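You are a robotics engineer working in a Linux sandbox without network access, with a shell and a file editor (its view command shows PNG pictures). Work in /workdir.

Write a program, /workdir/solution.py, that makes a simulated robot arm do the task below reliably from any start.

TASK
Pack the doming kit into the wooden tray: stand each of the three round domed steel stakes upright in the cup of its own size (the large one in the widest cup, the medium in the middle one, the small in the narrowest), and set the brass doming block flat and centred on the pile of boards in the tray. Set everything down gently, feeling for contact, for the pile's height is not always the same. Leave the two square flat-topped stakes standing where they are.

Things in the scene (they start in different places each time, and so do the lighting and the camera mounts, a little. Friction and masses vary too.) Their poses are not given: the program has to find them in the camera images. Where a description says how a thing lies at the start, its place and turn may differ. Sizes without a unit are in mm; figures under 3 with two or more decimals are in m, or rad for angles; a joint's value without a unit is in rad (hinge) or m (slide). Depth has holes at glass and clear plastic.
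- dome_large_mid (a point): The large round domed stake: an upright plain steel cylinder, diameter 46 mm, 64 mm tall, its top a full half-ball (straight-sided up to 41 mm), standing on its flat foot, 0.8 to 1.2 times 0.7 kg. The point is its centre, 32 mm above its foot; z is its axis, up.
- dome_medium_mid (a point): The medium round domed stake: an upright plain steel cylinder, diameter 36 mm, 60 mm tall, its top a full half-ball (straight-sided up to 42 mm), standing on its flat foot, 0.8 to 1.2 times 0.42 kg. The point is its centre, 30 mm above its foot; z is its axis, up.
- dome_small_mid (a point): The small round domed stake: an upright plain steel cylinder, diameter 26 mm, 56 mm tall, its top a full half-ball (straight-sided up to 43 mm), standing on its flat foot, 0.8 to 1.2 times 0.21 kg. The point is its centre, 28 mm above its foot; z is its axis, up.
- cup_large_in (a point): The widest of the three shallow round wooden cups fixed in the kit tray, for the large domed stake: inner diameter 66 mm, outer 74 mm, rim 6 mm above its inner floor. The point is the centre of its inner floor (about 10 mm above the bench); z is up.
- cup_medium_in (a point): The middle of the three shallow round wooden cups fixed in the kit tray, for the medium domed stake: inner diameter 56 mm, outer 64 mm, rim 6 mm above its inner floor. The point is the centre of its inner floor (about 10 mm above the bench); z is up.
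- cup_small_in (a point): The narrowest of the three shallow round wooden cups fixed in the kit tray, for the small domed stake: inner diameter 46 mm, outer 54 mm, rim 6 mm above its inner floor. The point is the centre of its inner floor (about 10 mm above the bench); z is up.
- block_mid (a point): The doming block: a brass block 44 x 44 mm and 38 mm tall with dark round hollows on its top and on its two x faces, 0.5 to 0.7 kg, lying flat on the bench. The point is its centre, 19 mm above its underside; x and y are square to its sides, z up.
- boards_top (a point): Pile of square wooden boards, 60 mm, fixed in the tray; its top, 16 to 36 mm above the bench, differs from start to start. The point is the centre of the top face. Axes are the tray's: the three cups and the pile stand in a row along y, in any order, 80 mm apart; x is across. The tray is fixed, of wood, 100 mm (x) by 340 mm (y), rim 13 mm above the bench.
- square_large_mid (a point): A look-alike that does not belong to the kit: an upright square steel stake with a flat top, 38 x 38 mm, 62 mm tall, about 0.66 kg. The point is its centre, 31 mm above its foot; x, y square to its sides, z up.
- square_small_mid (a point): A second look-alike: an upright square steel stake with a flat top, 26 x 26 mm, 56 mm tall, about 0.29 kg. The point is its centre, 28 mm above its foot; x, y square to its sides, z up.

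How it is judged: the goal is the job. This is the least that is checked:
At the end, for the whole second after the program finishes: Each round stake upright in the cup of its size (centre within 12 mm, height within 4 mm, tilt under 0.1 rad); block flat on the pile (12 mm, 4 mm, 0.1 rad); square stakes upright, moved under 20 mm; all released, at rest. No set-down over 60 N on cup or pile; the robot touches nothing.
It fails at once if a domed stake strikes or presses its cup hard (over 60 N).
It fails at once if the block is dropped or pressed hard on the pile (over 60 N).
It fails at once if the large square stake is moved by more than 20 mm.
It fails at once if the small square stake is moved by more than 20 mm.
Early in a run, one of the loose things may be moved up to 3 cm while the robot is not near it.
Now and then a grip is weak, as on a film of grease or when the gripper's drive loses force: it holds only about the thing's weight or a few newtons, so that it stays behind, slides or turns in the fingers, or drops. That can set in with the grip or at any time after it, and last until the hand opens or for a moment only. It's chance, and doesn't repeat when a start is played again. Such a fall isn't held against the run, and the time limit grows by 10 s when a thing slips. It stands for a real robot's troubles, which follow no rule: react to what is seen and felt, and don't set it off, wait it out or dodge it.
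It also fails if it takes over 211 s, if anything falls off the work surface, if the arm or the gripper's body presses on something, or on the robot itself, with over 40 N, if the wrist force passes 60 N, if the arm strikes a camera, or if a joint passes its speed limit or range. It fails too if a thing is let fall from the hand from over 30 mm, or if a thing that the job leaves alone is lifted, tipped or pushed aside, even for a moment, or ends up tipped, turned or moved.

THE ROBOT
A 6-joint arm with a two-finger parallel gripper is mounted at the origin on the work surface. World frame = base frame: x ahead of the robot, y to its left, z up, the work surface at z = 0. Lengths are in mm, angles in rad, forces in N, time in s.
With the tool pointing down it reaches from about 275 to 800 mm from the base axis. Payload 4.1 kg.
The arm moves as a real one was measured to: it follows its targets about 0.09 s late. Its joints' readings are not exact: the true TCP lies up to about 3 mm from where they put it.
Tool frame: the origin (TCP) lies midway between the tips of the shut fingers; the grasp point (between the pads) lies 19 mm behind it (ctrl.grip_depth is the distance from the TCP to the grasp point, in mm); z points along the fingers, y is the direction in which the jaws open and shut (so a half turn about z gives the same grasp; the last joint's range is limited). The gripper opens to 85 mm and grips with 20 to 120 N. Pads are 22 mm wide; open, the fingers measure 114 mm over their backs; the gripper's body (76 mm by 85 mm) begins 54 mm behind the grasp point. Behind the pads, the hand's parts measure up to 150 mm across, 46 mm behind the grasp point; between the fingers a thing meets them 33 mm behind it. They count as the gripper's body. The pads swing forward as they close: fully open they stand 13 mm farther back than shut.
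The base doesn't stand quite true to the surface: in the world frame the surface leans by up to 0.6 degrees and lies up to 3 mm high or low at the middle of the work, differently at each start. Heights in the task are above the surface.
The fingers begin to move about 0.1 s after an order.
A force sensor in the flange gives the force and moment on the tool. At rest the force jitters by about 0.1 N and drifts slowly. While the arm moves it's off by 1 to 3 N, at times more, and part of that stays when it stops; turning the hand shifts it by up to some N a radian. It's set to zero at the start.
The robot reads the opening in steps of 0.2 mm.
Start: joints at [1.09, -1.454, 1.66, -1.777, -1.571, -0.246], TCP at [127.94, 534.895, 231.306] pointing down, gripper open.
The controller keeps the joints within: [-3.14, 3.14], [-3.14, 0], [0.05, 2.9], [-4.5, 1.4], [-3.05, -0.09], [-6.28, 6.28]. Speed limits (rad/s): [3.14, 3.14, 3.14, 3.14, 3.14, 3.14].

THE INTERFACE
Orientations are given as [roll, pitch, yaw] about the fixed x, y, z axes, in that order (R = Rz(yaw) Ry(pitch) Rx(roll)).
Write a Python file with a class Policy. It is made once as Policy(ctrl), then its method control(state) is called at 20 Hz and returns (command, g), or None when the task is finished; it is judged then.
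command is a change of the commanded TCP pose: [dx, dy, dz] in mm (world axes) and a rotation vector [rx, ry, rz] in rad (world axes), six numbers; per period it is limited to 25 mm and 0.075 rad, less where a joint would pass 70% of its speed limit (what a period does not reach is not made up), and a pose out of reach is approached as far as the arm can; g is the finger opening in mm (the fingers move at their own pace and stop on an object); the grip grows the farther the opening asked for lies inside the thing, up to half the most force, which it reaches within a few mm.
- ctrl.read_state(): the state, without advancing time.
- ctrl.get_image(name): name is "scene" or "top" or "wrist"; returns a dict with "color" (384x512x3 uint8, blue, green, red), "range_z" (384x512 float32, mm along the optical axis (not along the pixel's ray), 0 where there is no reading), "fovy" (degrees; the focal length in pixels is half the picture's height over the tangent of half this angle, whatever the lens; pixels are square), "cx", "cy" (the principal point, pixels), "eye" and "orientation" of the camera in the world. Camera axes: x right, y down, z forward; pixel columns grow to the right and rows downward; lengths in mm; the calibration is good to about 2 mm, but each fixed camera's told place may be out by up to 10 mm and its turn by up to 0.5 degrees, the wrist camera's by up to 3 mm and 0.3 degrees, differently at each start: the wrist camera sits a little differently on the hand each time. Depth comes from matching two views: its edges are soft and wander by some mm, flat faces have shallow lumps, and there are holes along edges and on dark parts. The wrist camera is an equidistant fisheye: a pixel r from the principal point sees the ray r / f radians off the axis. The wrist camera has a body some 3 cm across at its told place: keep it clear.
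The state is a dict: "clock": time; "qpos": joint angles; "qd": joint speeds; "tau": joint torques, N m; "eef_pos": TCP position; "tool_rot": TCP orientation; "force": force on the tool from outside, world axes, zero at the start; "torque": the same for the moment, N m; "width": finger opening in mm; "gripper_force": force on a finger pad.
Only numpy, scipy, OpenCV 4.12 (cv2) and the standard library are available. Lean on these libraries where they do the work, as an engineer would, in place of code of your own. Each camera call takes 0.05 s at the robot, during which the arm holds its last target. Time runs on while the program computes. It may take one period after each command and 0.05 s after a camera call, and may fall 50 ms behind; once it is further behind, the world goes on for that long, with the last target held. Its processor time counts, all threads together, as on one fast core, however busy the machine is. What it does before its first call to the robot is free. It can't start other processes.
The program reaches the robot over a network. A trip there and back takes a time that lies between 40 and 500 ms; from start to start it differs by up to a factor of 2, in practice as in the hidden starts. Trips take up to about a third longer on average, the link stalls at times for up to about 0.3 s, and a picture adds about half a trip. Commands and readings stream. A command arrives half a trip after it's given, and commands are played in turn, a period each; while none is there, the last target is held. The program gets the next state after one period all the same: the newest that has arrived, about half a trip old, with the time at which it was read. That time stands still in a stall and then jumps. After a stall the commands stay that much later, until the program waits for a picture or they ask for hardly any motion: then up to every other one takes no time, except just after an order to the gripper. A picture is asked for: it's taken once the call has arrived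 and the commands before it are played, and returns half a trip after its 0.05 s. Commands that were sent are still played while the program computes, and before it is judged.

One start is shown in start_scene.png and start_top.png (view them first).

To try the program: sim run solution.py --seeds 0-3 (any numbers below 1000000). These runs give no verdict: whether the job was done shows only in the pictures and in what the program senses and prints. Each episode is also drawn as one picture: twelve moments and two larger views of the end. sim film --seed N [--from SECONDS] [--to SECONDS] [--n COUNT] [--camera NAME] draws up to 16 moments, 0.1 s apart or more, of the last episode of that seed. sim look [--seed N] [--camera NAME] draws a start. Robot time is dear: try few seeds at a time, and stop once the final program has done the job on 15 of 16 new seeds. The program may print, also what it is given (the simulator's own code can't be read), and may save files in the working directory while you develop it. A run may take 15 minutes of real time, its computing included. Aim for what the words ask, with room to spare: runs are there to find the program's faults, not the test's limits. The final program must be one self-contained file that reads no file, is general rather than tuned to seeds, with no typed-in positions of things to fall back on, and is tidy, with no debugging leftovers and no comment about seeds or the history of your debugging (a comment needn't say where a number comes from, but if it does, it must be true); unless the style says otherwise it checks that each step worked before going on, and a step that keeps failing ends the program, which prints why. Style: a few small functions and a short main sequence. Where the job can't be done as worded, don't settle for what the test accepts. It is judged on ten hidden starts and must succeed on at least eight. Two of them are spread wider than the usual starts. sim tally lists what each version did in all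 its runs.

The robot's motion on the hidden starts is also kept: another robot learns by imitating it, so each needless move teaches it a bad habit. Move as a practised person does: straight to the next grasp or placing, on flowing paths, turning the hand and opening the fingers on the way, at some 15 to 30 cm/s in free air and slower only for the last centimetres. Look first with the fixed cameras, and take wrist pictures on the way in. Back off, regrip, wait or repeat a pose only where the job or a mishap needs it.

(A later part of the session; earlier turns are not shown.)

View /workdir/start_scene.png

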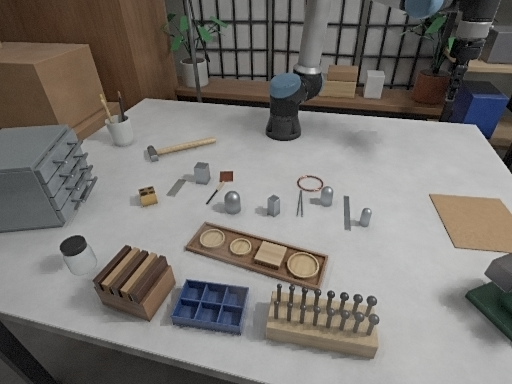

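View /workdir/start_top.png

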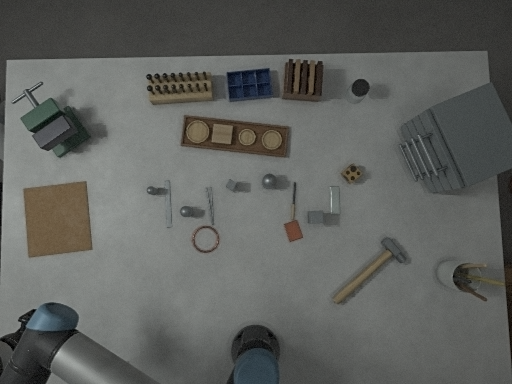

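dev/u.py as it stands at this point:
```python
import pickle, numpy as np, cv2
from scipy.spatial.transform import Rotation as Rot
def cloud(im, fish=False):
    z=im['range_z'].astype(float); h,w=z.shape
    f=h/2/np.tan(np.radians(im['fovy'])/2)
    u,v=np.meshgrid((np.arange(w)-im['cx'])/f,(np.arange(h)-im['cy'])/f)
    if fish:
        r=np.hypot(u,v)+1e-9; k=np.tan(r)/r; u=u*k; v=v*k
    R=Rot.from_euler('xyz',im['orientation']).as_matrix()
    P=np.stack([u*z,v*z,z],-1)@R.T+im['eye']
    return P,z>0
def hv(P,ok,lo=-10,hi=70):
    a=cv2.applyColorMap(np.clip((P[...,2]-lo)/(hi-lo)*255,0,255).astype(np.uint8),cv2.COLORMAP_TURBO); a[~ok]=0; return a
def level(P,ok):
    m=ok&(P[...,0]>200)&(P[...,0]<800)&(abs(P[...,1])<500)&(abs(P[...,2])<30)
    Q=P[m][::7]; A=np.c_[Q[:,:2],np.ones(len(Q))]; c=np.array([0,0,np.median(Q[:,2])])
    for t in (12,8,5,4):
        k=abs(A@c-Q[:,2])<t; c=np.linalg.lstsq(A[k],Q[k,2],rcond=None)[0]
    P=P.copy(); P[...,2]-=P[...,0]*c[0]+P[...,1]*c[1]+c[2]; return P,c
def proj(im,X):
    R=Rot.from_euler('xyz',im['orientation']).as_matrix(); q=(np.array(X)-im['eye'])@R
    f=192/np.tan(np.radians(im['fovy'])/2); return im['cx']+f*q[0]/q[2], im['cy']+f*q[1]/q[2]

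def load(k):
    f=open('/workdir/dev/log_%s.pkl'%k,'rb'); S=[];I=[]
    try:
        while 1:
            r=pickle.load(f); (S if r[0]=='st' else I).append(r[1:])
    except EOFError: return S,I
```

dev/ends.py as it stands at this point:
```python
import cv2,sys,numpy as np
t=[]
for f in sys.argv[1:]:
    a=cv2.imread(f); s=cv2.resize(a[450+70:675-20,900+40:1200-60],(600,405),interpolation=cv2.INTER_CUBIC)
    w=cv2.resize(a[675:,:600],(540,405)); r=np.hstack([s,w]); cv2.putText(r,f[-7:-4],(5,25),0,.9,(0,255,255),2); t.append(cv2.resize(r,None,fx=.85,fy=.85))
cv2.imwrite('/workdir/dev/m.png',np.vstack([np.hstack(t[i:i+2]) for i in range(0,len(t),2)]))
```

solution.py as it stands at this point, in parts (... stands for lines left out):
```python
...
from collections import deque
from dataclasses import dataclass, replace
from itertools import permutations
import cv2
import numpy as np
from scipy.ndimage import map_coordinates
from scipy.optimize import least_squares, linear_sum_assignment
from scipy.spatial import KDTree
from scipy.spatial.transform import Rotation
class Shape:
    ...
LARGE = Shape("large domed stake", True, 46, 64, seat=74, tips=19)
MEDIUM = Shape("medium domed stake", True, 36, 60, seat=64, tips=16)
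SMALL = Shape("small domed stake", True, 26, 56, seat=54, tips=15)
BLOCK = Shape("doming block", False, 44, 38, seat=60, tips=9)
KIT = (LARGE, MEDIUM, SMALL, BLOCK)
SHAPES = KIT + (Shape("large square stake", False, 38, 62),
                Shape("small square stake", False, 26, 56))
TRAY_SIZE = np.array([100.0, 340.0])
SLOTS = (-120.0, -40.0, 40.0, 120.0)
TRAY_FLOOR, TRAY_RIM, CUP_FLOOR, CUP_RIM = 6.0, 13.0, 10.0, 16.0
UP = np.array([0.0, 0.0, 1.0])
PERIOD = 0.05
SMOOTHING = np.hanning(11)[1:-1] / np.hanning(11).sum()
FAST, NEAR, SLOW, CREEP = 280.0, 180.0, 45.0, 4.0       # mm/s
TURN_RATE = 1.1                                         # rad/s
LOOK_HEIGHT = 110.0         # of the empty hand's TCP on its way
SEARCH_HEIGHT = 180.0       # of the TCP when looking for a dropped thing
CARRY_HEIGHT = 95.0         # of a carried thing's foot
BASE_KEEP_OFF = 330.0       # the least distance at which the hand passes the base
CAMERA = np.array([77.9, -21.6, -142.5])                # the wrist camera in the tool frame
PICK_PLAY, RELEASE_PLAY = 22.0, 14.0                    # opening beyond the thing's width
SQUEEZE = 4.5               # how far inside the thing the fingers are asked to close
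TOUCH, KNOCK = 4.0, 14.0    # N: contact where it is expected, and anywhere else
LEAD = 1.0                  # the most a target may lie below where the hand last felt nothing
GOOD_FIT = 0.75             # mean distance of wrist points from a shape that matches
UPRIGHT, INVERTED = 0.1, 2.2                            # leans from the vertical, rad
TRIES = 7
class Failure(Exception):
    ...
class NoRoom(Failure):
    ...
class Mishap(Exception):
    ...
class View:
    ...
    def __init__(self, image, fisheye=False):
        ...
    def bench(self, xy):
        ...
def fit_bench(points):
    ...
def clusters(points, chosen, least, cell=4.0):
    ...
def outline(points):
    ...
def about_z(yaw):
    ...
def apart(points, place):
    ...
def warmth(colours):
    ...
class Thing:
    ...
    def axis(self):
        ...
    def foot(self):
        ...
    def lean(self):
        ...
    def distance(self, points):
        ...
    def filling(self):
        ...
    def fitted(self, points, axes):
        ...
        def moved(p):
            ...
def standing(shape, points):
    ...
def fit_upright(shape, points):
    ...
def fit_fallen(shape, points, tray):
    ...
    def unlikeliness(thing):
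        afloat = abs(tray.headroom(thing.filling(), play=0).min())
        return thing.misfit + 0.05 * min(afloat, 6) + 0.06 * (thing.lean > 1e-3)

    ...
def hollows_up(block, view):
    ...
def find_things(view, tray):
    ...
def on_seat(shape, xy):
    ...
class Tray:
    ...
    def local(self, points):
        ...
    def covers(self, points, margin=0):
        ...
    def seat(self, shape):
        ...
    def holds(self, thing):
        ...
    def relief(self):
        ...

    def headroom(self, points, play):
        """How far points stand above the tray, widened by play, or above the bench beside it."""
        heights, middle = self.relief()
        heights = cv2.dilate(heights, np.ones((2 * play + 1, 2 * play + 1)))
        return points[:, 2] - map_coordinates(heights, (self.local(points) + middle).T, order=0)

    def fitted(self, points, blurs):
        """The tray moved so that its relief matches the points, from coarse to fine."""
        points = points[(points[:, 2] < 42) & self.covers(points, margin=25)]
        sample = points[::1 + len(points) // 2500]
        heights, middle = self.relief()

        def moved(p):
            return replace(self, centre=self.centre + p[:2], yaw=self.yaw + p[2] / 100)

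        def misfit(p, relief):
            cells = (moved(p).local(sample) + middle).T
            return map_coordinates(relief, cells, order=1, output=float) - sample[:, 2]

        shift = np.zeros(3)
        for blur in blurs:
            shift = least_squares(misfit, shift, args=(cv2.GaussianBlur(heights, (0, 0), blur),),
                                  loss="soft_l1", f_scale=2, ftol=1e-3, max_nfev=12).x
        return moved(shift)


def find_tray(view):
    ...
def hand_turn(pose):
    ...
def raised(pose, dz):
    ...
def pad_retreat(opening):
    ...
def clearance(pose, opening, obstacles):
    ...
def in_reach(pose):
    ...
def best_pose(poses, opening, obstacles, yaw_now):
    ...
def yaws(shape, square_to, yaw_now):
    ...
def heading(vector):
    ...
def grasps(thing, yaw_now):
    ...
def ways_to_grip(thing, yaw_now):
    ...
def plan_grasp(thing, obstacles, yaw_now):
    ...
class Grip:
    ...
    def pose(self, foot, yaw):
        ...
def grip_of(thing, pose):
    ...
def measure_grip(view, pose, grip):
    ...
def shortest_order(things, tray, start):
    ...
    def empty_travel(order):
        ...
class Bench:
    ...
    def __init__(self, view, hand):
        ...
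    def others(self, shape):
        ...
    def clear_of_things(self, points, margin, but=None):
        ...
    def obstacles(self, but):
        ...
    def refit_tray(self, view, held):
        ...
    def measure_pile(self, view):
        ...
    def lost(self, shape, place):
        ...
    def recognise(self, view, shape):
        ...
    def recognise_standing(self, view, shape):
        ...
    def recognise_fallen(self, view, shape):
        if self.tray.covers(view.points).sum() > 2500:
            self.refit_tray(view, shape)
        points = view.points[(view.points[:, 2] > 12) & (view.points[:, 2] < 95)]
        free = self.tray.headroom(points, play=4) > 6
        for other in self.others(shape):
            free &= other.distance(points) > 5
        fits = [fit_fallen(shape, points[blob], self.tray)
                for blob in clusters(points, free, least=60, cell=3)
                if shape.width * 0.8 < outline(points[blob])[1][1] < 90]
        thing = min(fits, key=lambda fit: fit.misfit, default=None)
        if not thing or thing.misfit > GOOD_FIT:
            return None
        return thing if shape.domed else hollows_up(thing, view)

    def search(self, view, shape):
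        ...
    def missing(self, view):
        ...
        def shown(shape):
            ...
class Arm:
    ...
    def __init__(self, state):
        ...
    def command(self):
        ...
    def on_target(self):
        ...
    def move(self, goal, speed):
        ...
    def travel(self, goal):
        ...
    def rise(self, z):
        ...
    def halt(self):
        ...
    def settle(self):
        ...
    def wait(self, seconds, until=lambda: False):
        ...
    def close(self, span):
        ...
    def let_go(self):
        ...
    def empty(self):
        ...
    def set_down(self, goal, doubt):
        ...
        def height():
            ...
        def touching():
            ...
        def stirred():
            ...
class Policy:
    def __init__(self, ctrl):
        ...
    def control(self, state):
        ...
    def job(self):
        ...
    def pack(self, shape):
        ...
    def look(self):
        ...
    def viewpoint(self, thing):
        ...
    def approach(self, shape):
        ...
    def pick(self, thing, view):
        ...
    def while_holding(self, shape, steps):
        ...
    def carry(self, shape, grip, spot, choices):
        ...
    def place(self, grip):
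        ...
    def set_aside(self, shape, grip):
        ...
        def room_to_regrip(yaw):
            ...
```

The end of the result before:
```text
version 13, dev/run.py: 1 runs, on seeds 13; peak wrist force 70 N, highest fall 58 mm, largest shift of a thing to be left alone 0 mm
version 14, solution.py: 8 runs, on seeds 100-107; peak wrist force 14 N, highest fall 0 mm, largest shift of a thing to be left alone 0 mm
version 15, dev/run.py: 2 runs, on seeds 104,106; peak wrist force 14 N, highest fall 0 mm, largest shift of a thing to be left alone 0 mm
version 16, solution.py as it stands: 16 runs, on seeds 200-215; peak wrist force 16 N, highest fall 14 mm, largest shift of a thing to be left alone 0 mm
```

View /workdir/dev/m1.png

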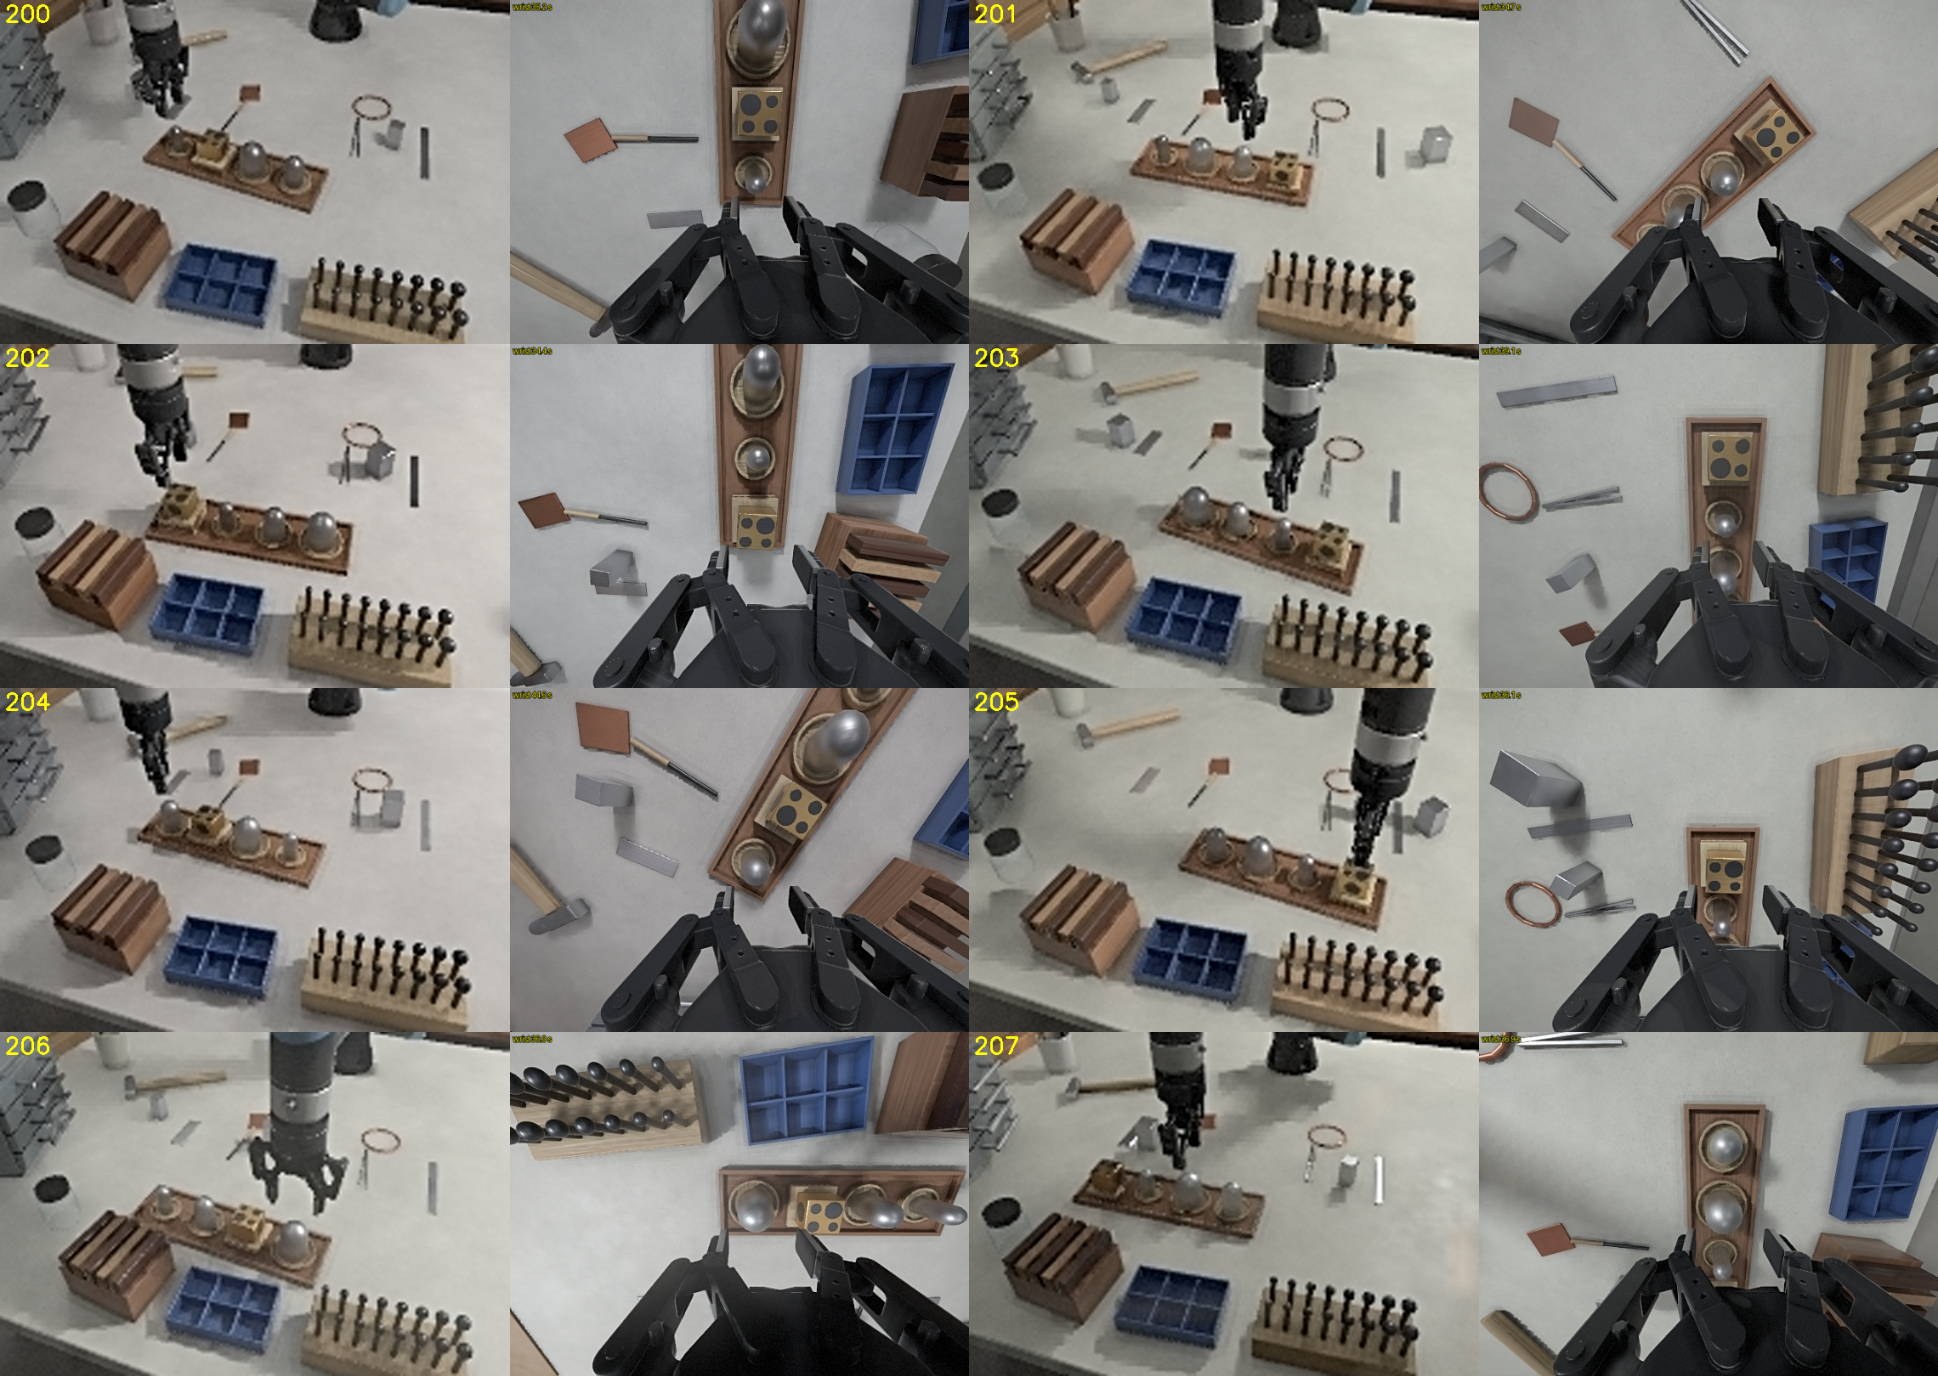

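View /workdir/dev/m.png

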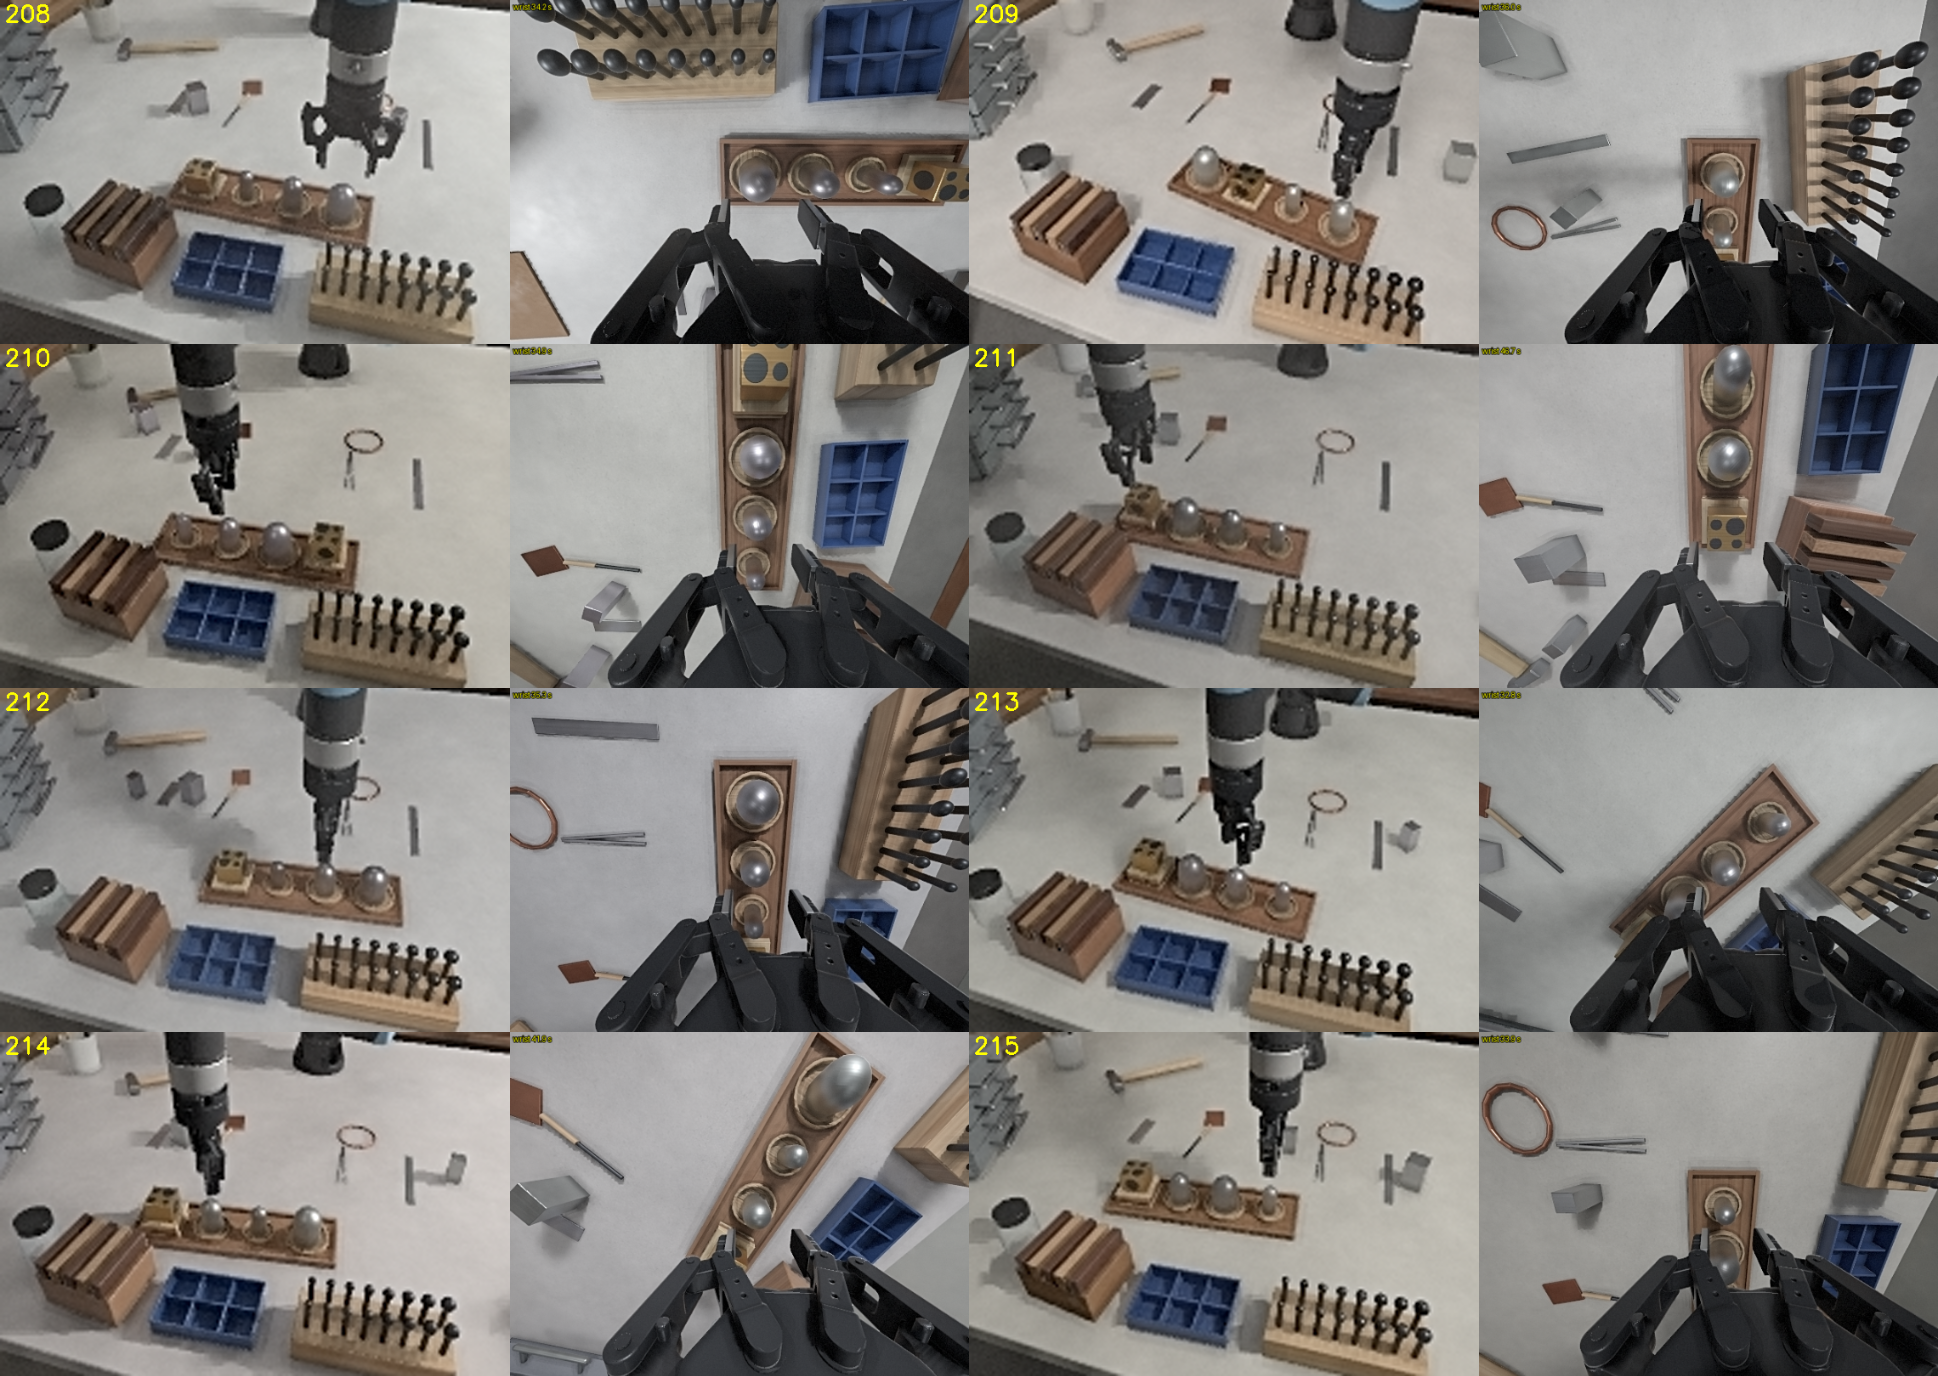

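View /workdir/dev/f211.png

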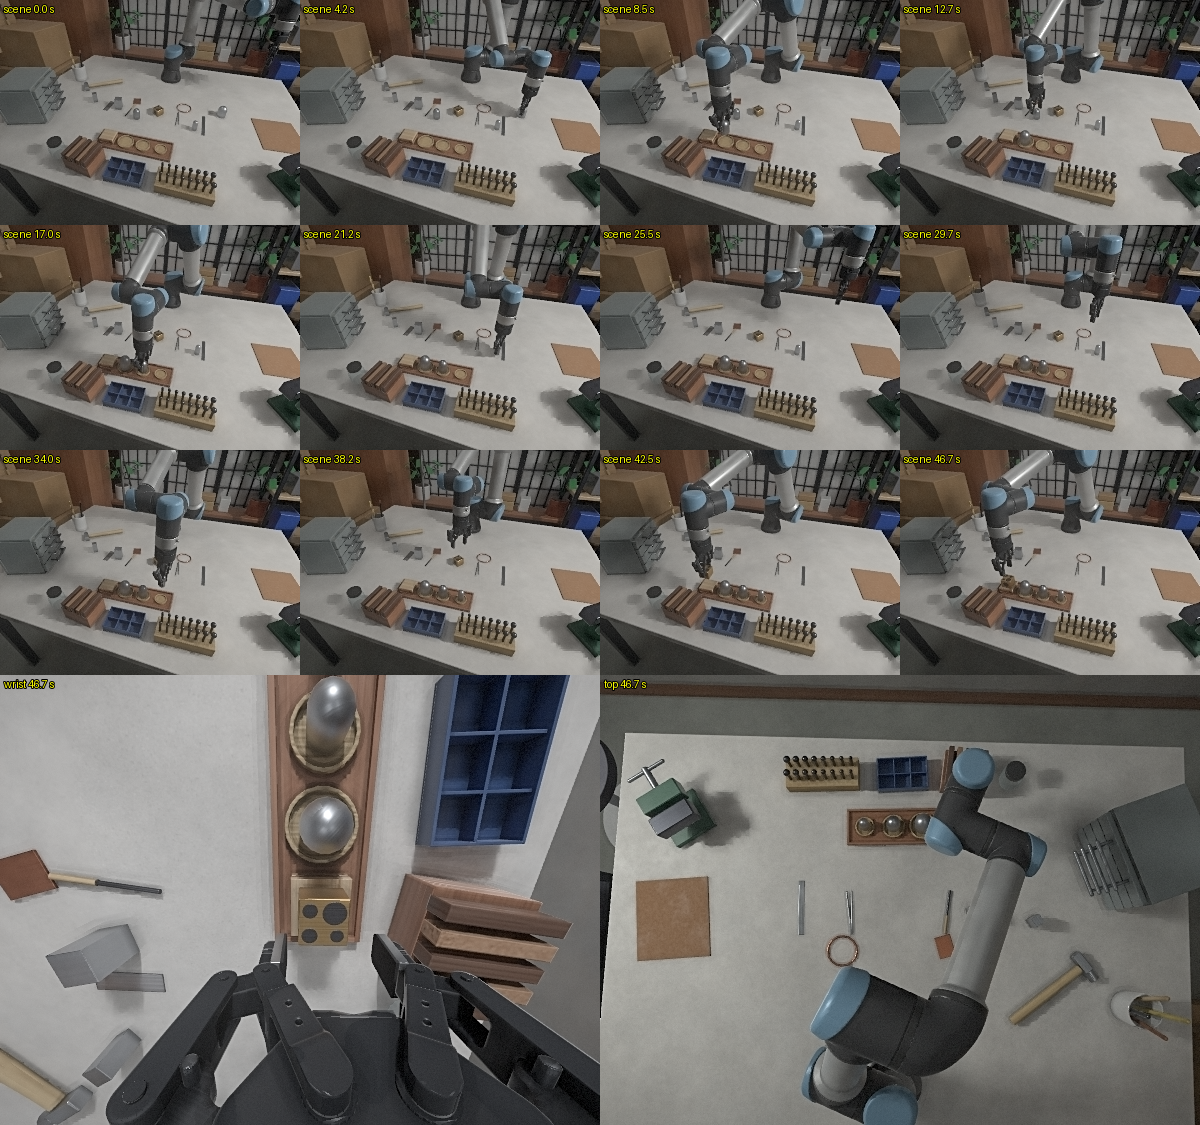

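```bash
cd /workdir/dev; cat > t4.py <<'E'
import sys,glob,os; sys.path.insert(0,'/workdir')
from solution import *
from u import load
np.set_printoptions(suppress=True,precision=1,linewidth=200)
for k in ('3631_76','4085_201','3842_24','3726_94','4044_82'):
    S,I=load(k); b=Bench(View(I[0][1]),np.array([128,535,231.]))
    for n,im,p,c in I:
        if n!='wrist' or p[2]<170: continue
        v=View(im,True); P=v.points[(v.points[:,2]>12)&(v.points[:,2]<95)]
        for sh in KIT:
            for bl in clusters(P,b.tray.headroom(P,4)>6,20,3):
                Q=P[bl]
                if apart(Q.mean(0),b.things[sh].centre)<25 and abs(Q[:,2].max()-sh.height)<5:
                    f=fit_fallen(sh,Q,b.tray); u=fit_upright(sh,Q[Q[:,2]>31])
                    print(k,round(c),sh.name[:5],'off',round(apart(f.centre,p)),len(Q),outline(Q)[1],round(f.misfit,2),round(f.lean,2),'upright',round(u.misfit,2))
E
python3 t4.py
```

```text
3631_76 9 small off 34 562 [53.1 56.8] 2.73 1.09 upright 3.46
3631_76 9 domin off 279 425 [42.8 44.9] 0.59 0.0 upright 0.58
4085_201 8 mediu off 96 266 [25.6 29.9] 0.52 0.0 upright 0.53
4085_201 27 mediu off 36 249 [28. 30.] 0.51 0.0 upright 0.51
4085_201 27 small off 142 157 [17.3 19.8] 0.45 0.0 upright 0.45
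4085_201 43 small off 178 174 [20.  20.2] 0.55 0.0 upright 0.51
4085_201 43 domin off 12 533 [42.3 45. ] 0.53 0.0 upright 0.53
4085_201 48 small off 201 165 [17.9 19.2] 0.53 0.0 upright 0.55
4085_201 48 domin off 38 530 [42.  42.6] 0.63 0.0 upright 0.62
3842_24 8 large off 231 320 [32.4 33.4] 0.6 0.0 upright 0.63
3842_24 8 domin off 126 221 [32.3 42.2] 0.58 0.0 upright 0.58
3842_24 29 large off 116 460 [37.6 38.8] 0.54 0.0 upright 0.53
3842_24 45 large off 234 448 [37.3 38.1] 0.6 0.0 upright 0.62
3726_94 40 small off 348 99 [14.3 18. ] 0.78 0.0 upright 0.79
3726_94 40 domin off 19 949 [ 48.4 102.7] 3.08 0.0 upright 2.65
4044_82 8 small off 253 152 [17.7 22.3] 0.6 0.07 upright 0.7
```

```bash
cd /workdir; python3 - <<'E'
s=open('solution.py').read()
def rep(a,b):
    global s
    assert s.count(a)==1,(s.count(a),a); s=s.replace(a,b)
rep('''        afloat = abs(tray.headroom(thing.filling(), play=0).min())
        return thing.misfit + 0.05 * min(afloat, 6) + 0.06''','''        return thing.misfit + 0.05 * min(tray.afloat(thing), 6) + 0.06''')
rep('''    def fitted(self, points, blurs):''','''    def afloat(self, thing):
        """How far the thing is from resting on the tray or the bench."""
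        return abs(self.headroom(thing.filling(), play=0).min())

    def fitted(self, points, blurs):''')
rep('''                if shape.width * 0.8 < outline(points[blob])[1][1] < 90]
        thing = min(fits, key=lambda fit: fit.misfit, default=None)
        if not thing or thing.misfit > GOOD_FIT:
            return None
''','''                if shape.width * 0.8 - 6 < outline(points[blob])[1][1] < 90]
        fits = [fit for fit in fits if fit.misfit < GOOD_FIT and self.tray.afloat(fit) < 9]
        if not fits:
            return None
        thing = min(fits, key=lambda fit: fit.misfit)
''')
open('solution.py','w').write(s)
E
cat > dev/t5.py <<'E'
import sys,glob,os,copy; sys.path.insert(0,'/workdir')
from solution import *
from u import load
np.set_printoptions(suppress=True,precision=1,linewidth=200)
for k in ('3631_76','4085_201','3842_24','3726_94','4044_82'):
    S,I=load(k); b0=Bench(View(I[0][1]),np.array([128,535,231.]))
    for n,im,p,c in I:
        if n!='wrist' or p[2]<170: continue
        v=View(im,True); o=[]
        for sh in KIT:
            b=copy.copy(b0); b.things={s:replace(t) for s,t in b0.things.items()}; b.dropped={sh}; t=b.recognise(v,sh)
            o.append('-' if not t else '%s %s l%.1f m%.2f from start %d, from seat %d'%(sh.name[0],t.centre.round(),t.lean,t.misfit,apart(t.centre,b0.things[sh].centre),apart(t.centre,b.tray.seat(sh))))
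        print(k,round(c),' | '.join(o))
E
cd dev; python3 t5.py
```

```text
3631_76 9 - | m [507. -81.  18.] l1.6 m0.48 from start 156, from seat 116 | - | d [540. 219.  19.] l0.0 m0.59 from start 8, from seat 212
4085_201 8 l [574. 220.  22.] l1.6 m0.47 from start 108, from seat 182 | m [448.  42.  29.] l0.0 m0.52 from start 2, from seat 237 | s [529. -92.  33.] l3.1 m0.58 from start 2, from seat 260 | -
4085_201 27 l [651.  56.  41.] l0.0 m0.62 from start 226, from seat 1 | m [448.  38.  30.] l0.0 m0.51 from start 3, from seat 234 | s [529. -91.  27.] l0.0 m0.45 from start 2, from seat 260 | d [ 391. -179.   19.] l0.0 m0.61 from start 19, from seat 295
4085_201 43 - | m [ 633. -106.   39.] l0.0 m0.65 from start 234, from seat 3 | s [526. -94.  28.] l0.0 m0.55 from start 5, from seat 262 | d [ 395. -209.   19.] l0.0 m0.53 from start 21, from seat 307
4085_201 48 - | m [ 632. -106.   39.] l0.0 m0.74 from start 234, from seat 4 | s [526. -94.  28.] l0.0 m0.53 from start 5, from seat 263 | d [ 395. -210.   19.] l0.0 m0.63 from start 23, from seat 308
4085_201 63 l [650.  53.  42.] l0.0 m0.50 from start 228, from seat 2 | m [ 635. -107.   40.] l0.0 m0.57 from start 236, from seat 1 | - | d [641. -26.  38.] l0.0 m0.56 from start 285, from seat 1
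3842_24 8 l [521. -51.  32.] l0.0 m0.60 from start 6, from seat 237 | - | s [500. 241.  12.] l1.6 m0.50 from start 50, from seat 258 | d [440.  65.  19.] l0.0 m0.58 from start 12, from seat 303
3842_24 29 l [520. -51.  32.] l0.0 m0.54 from start 7, from seat 242 | - | - | d [480.  25.  19.] l0.0 m0.51 from start 48, from seat 254
3842_24 45 l [517. -50.  32.] l0.0 m0.60 from start 8, from seat 243 | m [ 401. -232.   30.] l0.0 m0.51 from start 60, from seat 355 | s [ 207. -332.   13.] l1.6 m0.73 from start 626, from seat 613 | -
3842_24 61 l [575.  60.  23.] l1.6 m0.52 from start 117, from seat 118 | m [685. -28.  40.] l0.0 m0.56 from start 406, from seat 1 | s [677.  52.  38.] l0.0 m0.52 from start 208, from seat 1 | d [ 692. -107.   41.] l0.0 m0.65 from start 293, from seat 1
3726_94 8 l [524. 301.  22.] l1.6 m0.51 from start 49, from seat 261 | - | - | -
3726_94 20 l [535. 348.  23.] l1.6 m0.52 from start 0, from seat 289 | - | - | -
3726_94 40 l [706. 116.  42.] l0.0 m0.61 from start 288, from seat 0 | m [532.  15.  17.] l1.6 m0.54 from start 52, from seat 206 | - | -
3726_94 49 - | - | s [ 406. -320.   12.] l1.6 m0.51 from start 29, from seat 402 | d [535. -34.  18.] l3.1 m0.61 from start 10, from seat 183
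3726_94 65 - | - | s [ 387. -301.   12.] l1.6 m0.47 from start 4, from seat 403 | -
3726_94 94 - | m [532.  18.  17.] l1.6 m0.52 from start 51, from seat 208 | s [694. -42.  38.] l0.0 m0.53 from start 398, from seat 1 | -
3726_94 104 - | m [532.  18.  17.] l1.6 m0.52 from start 51, from seat 208 | s [694. -41.  38.] l0.0 m0.52 from start 398, from seat 1 | d [540. -34.  22.] l1.6 m0.53 from start 9, from seat 174
3726_94 129 l [706. 118.  41.] l0.0 m0.73 from start 287, from seat 0 | m [501.  40.  17.] l1.6 m0.47 from start 17, from seat 245 | s [694. -42.  38.] l0.0 m0.63 from start 398, from seat 1 | d [700.  36.  40.] l0.0 m0.58 from start 172, from seat 2
4044_82 8 l [677. -79.  42.] l0.0 m0.43 from start 526, from seat 1 | - | s [425. -74.  28.] l0.1 m0.60 from start 11, from seat 269 | d [ 524. -215.   19.] l0.0 m0.51 from start 27, from seat 159
```

```bash
cd /workdir; sim run solution.py --seeds 300-315 | grep -v drawn | grep -v printed: | sed 's/(forces.*limit)//'; sim tally | tail -2; python3 dev/ends.py $(ls pics/film_*_30[0-7].png); cp dev/m.png dev/m1.png; python3 dev/ends.py $(ls pics/film_*_30[89].png pics/film_*_31[0-5].png); grep -nE "seed|debug|DEBUG|open\(|note" solution.py; wc -l solution.py
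```

View /workdir/dev/m1.png

View /workdir/dev/m.png

```text
seed 300: ran (38.09 s, 0.06 s of it while the program computed)
  peaks : {'wrist_N': 8.56, 'joint_speed': 0.39}
    The kit is packed.
seed 301: ran (35.55 s, 0.06 s of it while the program computed)
  peaks : {'wrist_N': 10.65, 'joint_speed': 0.38}
    The kit is packed.
seed 302: ran (34.35 s, 0.07 s of it while the program computed)
  peaks : {'wrist_N': 10.74, 'joint_speed': 0.36}
    The kit is packed.
seed 303: ran (47.28 s, 0.31 s of it while the program computed)
  peaks : {'wrist_N': 12.42, 'joint_speed': 0.26}
    The large domed stake slipped from the hand.
    The doming block slipped from the hand.
    The kit is packed.
seed 304: ran (36.46 s, 0.11 s of it while the program computed)
  peaks : {'wrist_N': 14.44, 'joint_speed': 0.33}
    The kit is packed.
seed 305: ran (40.08 s, 0.15 s of it while the program computed)
  peaks : {'wrist_N': 11.69, 'joint_speed': 0.26}
    The small domed stake slipped from the hand.
    The kit is packed.
seed 306: ran (37.37 s, 0.15 s of it while the program computed)
  peaks : {'wrist_N': 10.06, 'joint_speed': 0.25}
    The small domed stake slipped from the hand.
    The kit is packed.
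seed 307: ran (44.63 s, 0.18 s of it while the program computed)
  peaks : {'wrist_N': 11.75, 'joint_speed': 0.27}
    The doming block slipped from the hand.
    The large domed stake slipped from the hand.
    The kit is packed.
seed 308: ran (35.45 s, 0.06 s of it while the program computed)
  peaks : {'wrist_N': 9.54, 'joint_speed': 0.26}
    The kit is packed.
seed 309: ran (34.6 s, 0.06 s of it while the program computed)
  peaks : {'wrist_N': 10.1, 'joint_speed': 0.45}
    The kit is packed.
seed 310: ran (36.18 s, 0.07 s of it while the program computed)
  peaks : {'wrist_N': 15.11, 'joint_speed': 0.25}
    The kit is packed.
seed 311: ran (38.17 s, 0.06 s of it while the program computed)
  peaks : {'wrist_N': 12.59, 'joint_speed': 0.38}
    The kit is packed.
seed 312: ran (36.2 s, 0.05 s of it while the program computed)
  peaks : {'wrist_N': 11.11, 'joint_speed': 0.26}
    The kit is packed.
seed 313: ran (38.92 s, 0.13 s of it while the program computed)
  peaks : {'wrist_N': 12.46, 'joint_speed': 0.25}
    The small domed stake slipped from the hand.
    The kit is packed.
seed 314: ran (34.93 s, 0.05 s of it while the program computed)
  peaks : {'wrist_N': 10.47, 'joint_speed': 0.37}
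    The kit is packed.
seed 315: ran (40.37 s, 0.06 s of it while the program computed)
  peaks : {'wrist_N': 11.19, 'joint_speed': 0.29}
    The medium domed stake stirred in the fingers.
    The kit is packed.
16 run
version 16, solution.py: 16 runs, on seeds 200-215; peak wrist force 16 N, highest fall 14 mm, largest shift of a thing to be left alone 0 mm
version 17, solution.py as it stands: 16 runs, on seeds 300-315; peak wrist force 15 N, highest fall 0 mm, largest shift of a thing to be left alone 0 mm
951 solution.py
```

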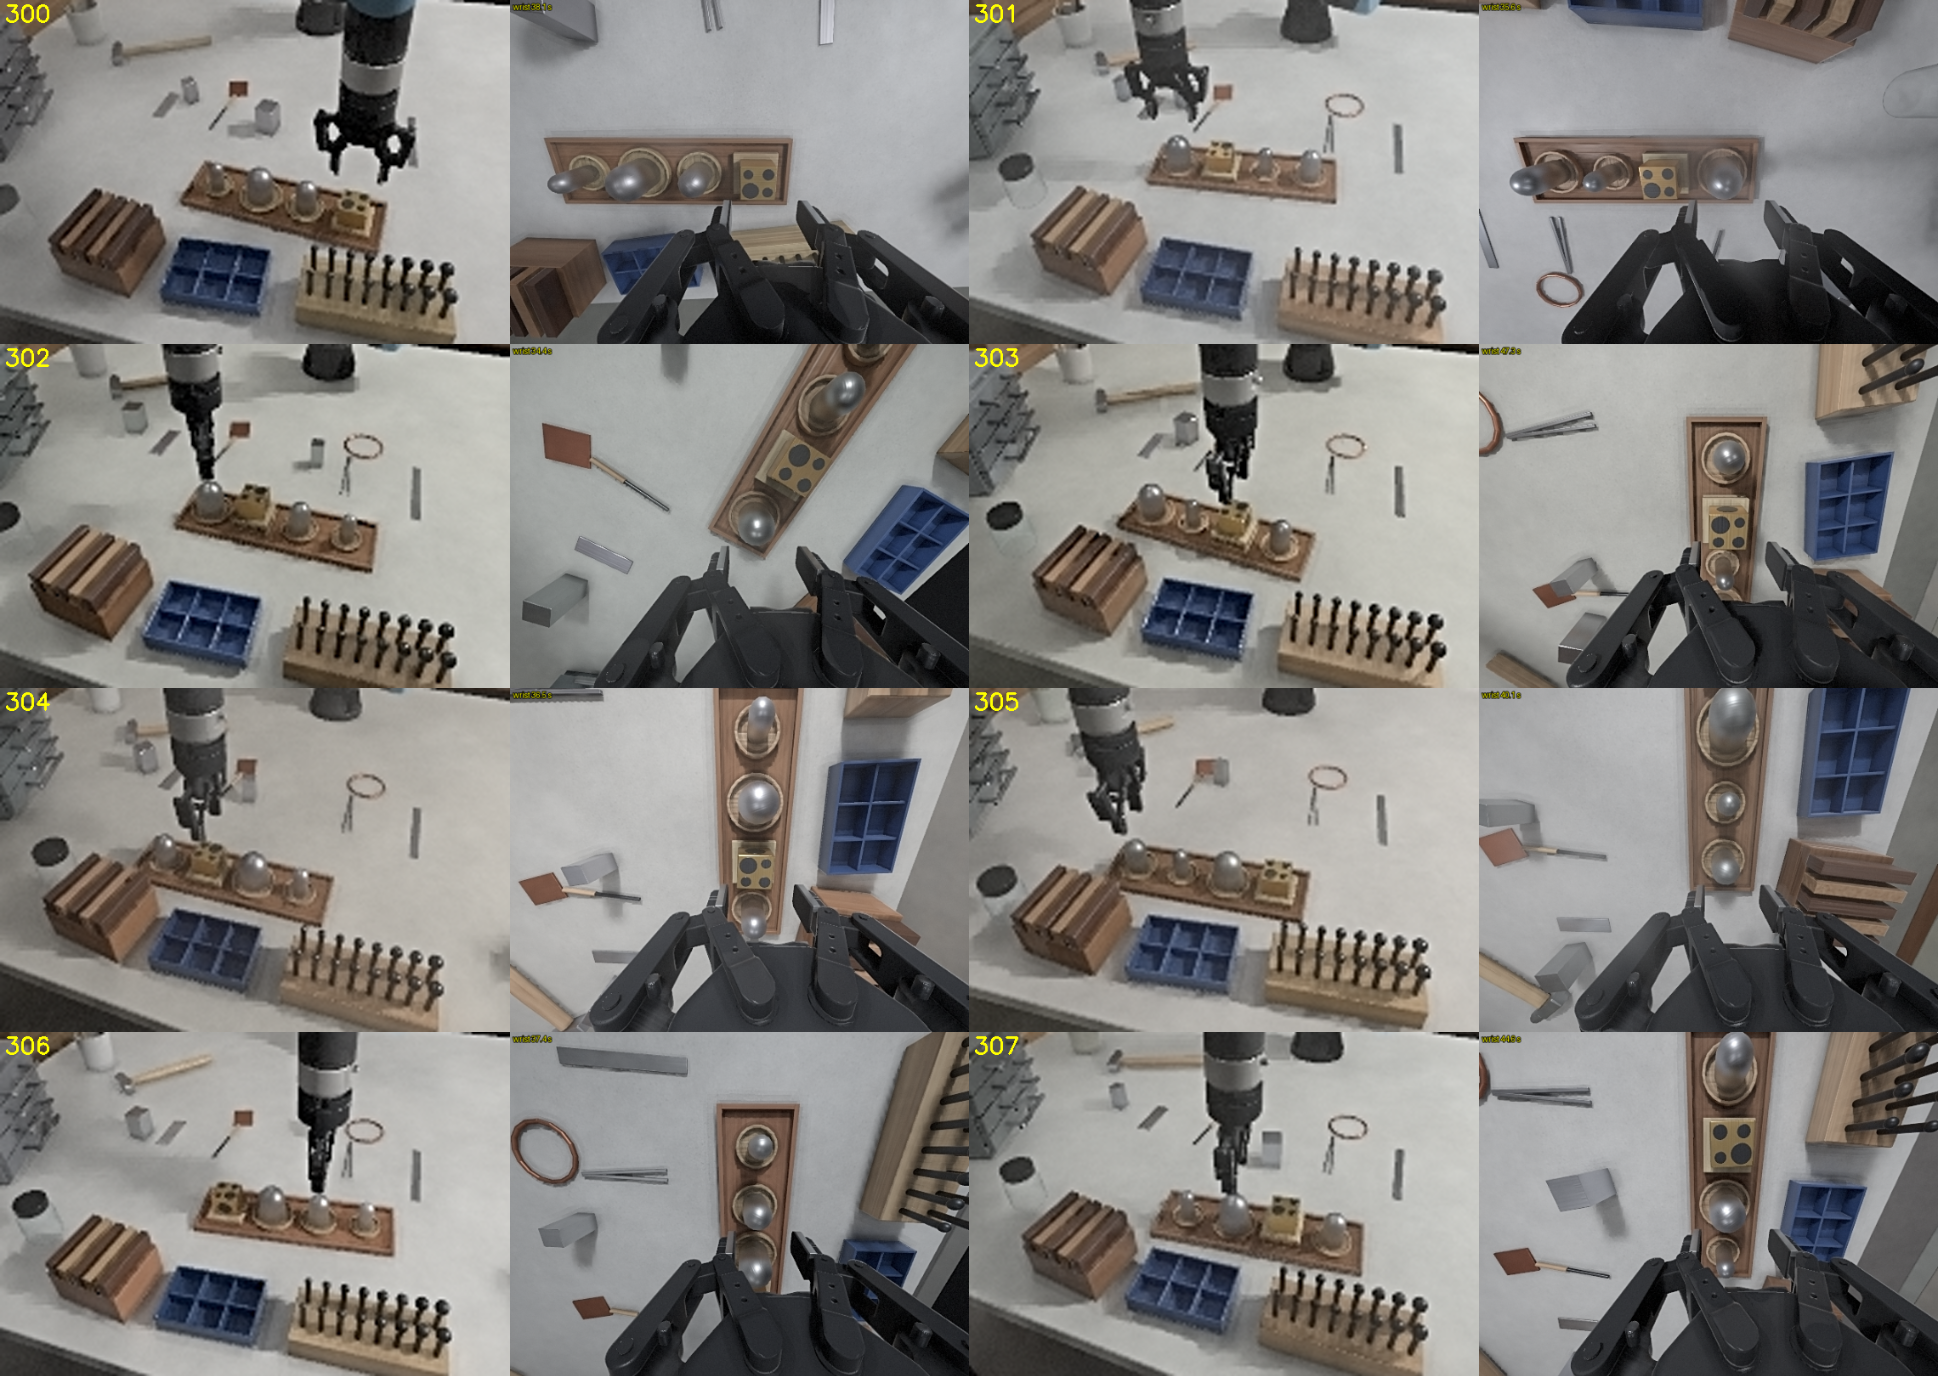

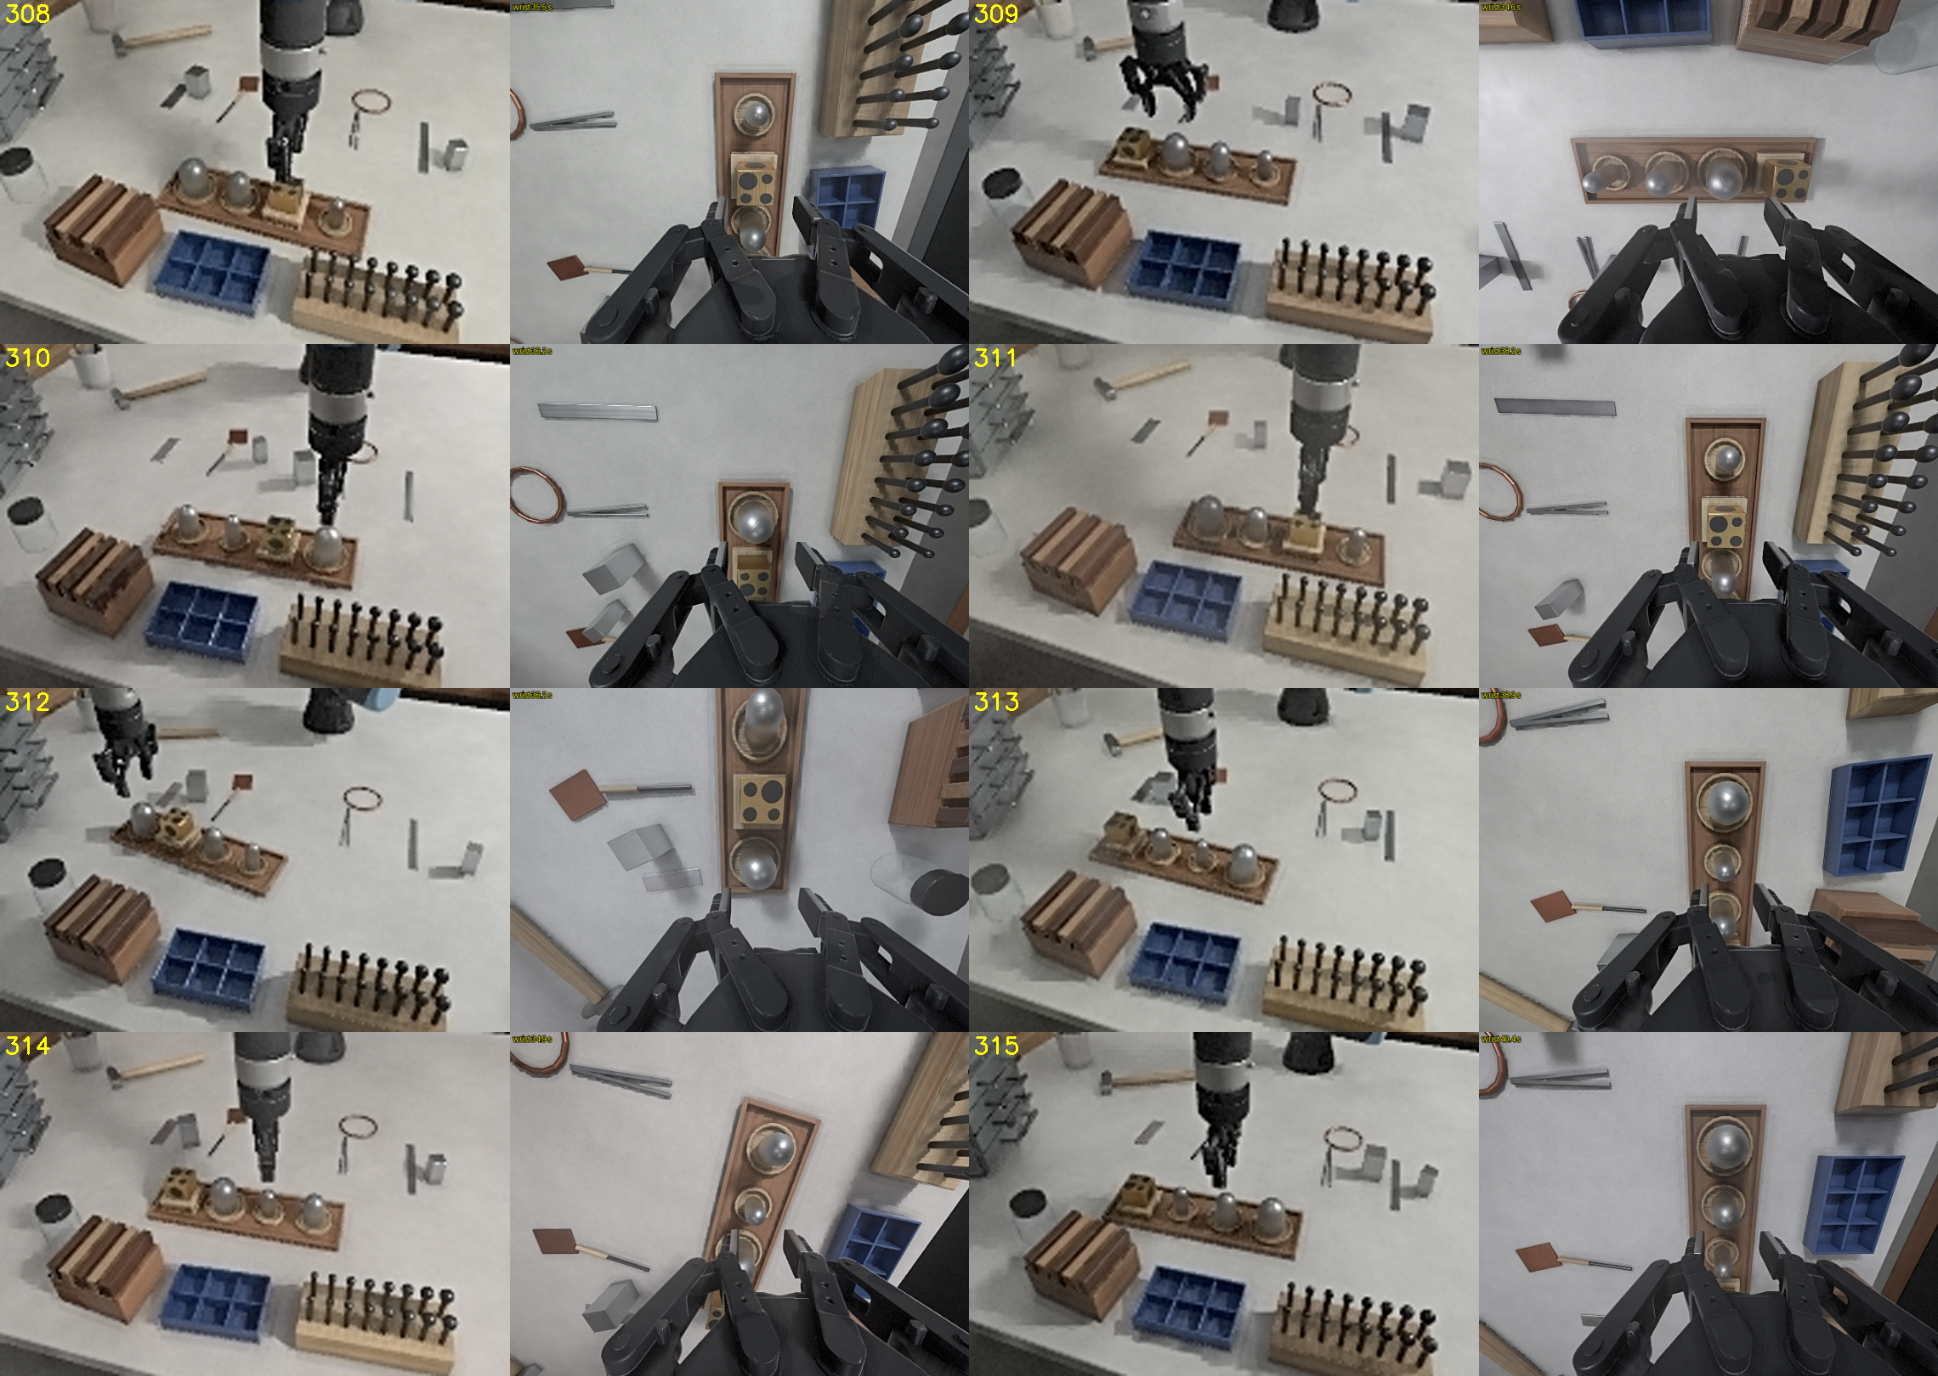

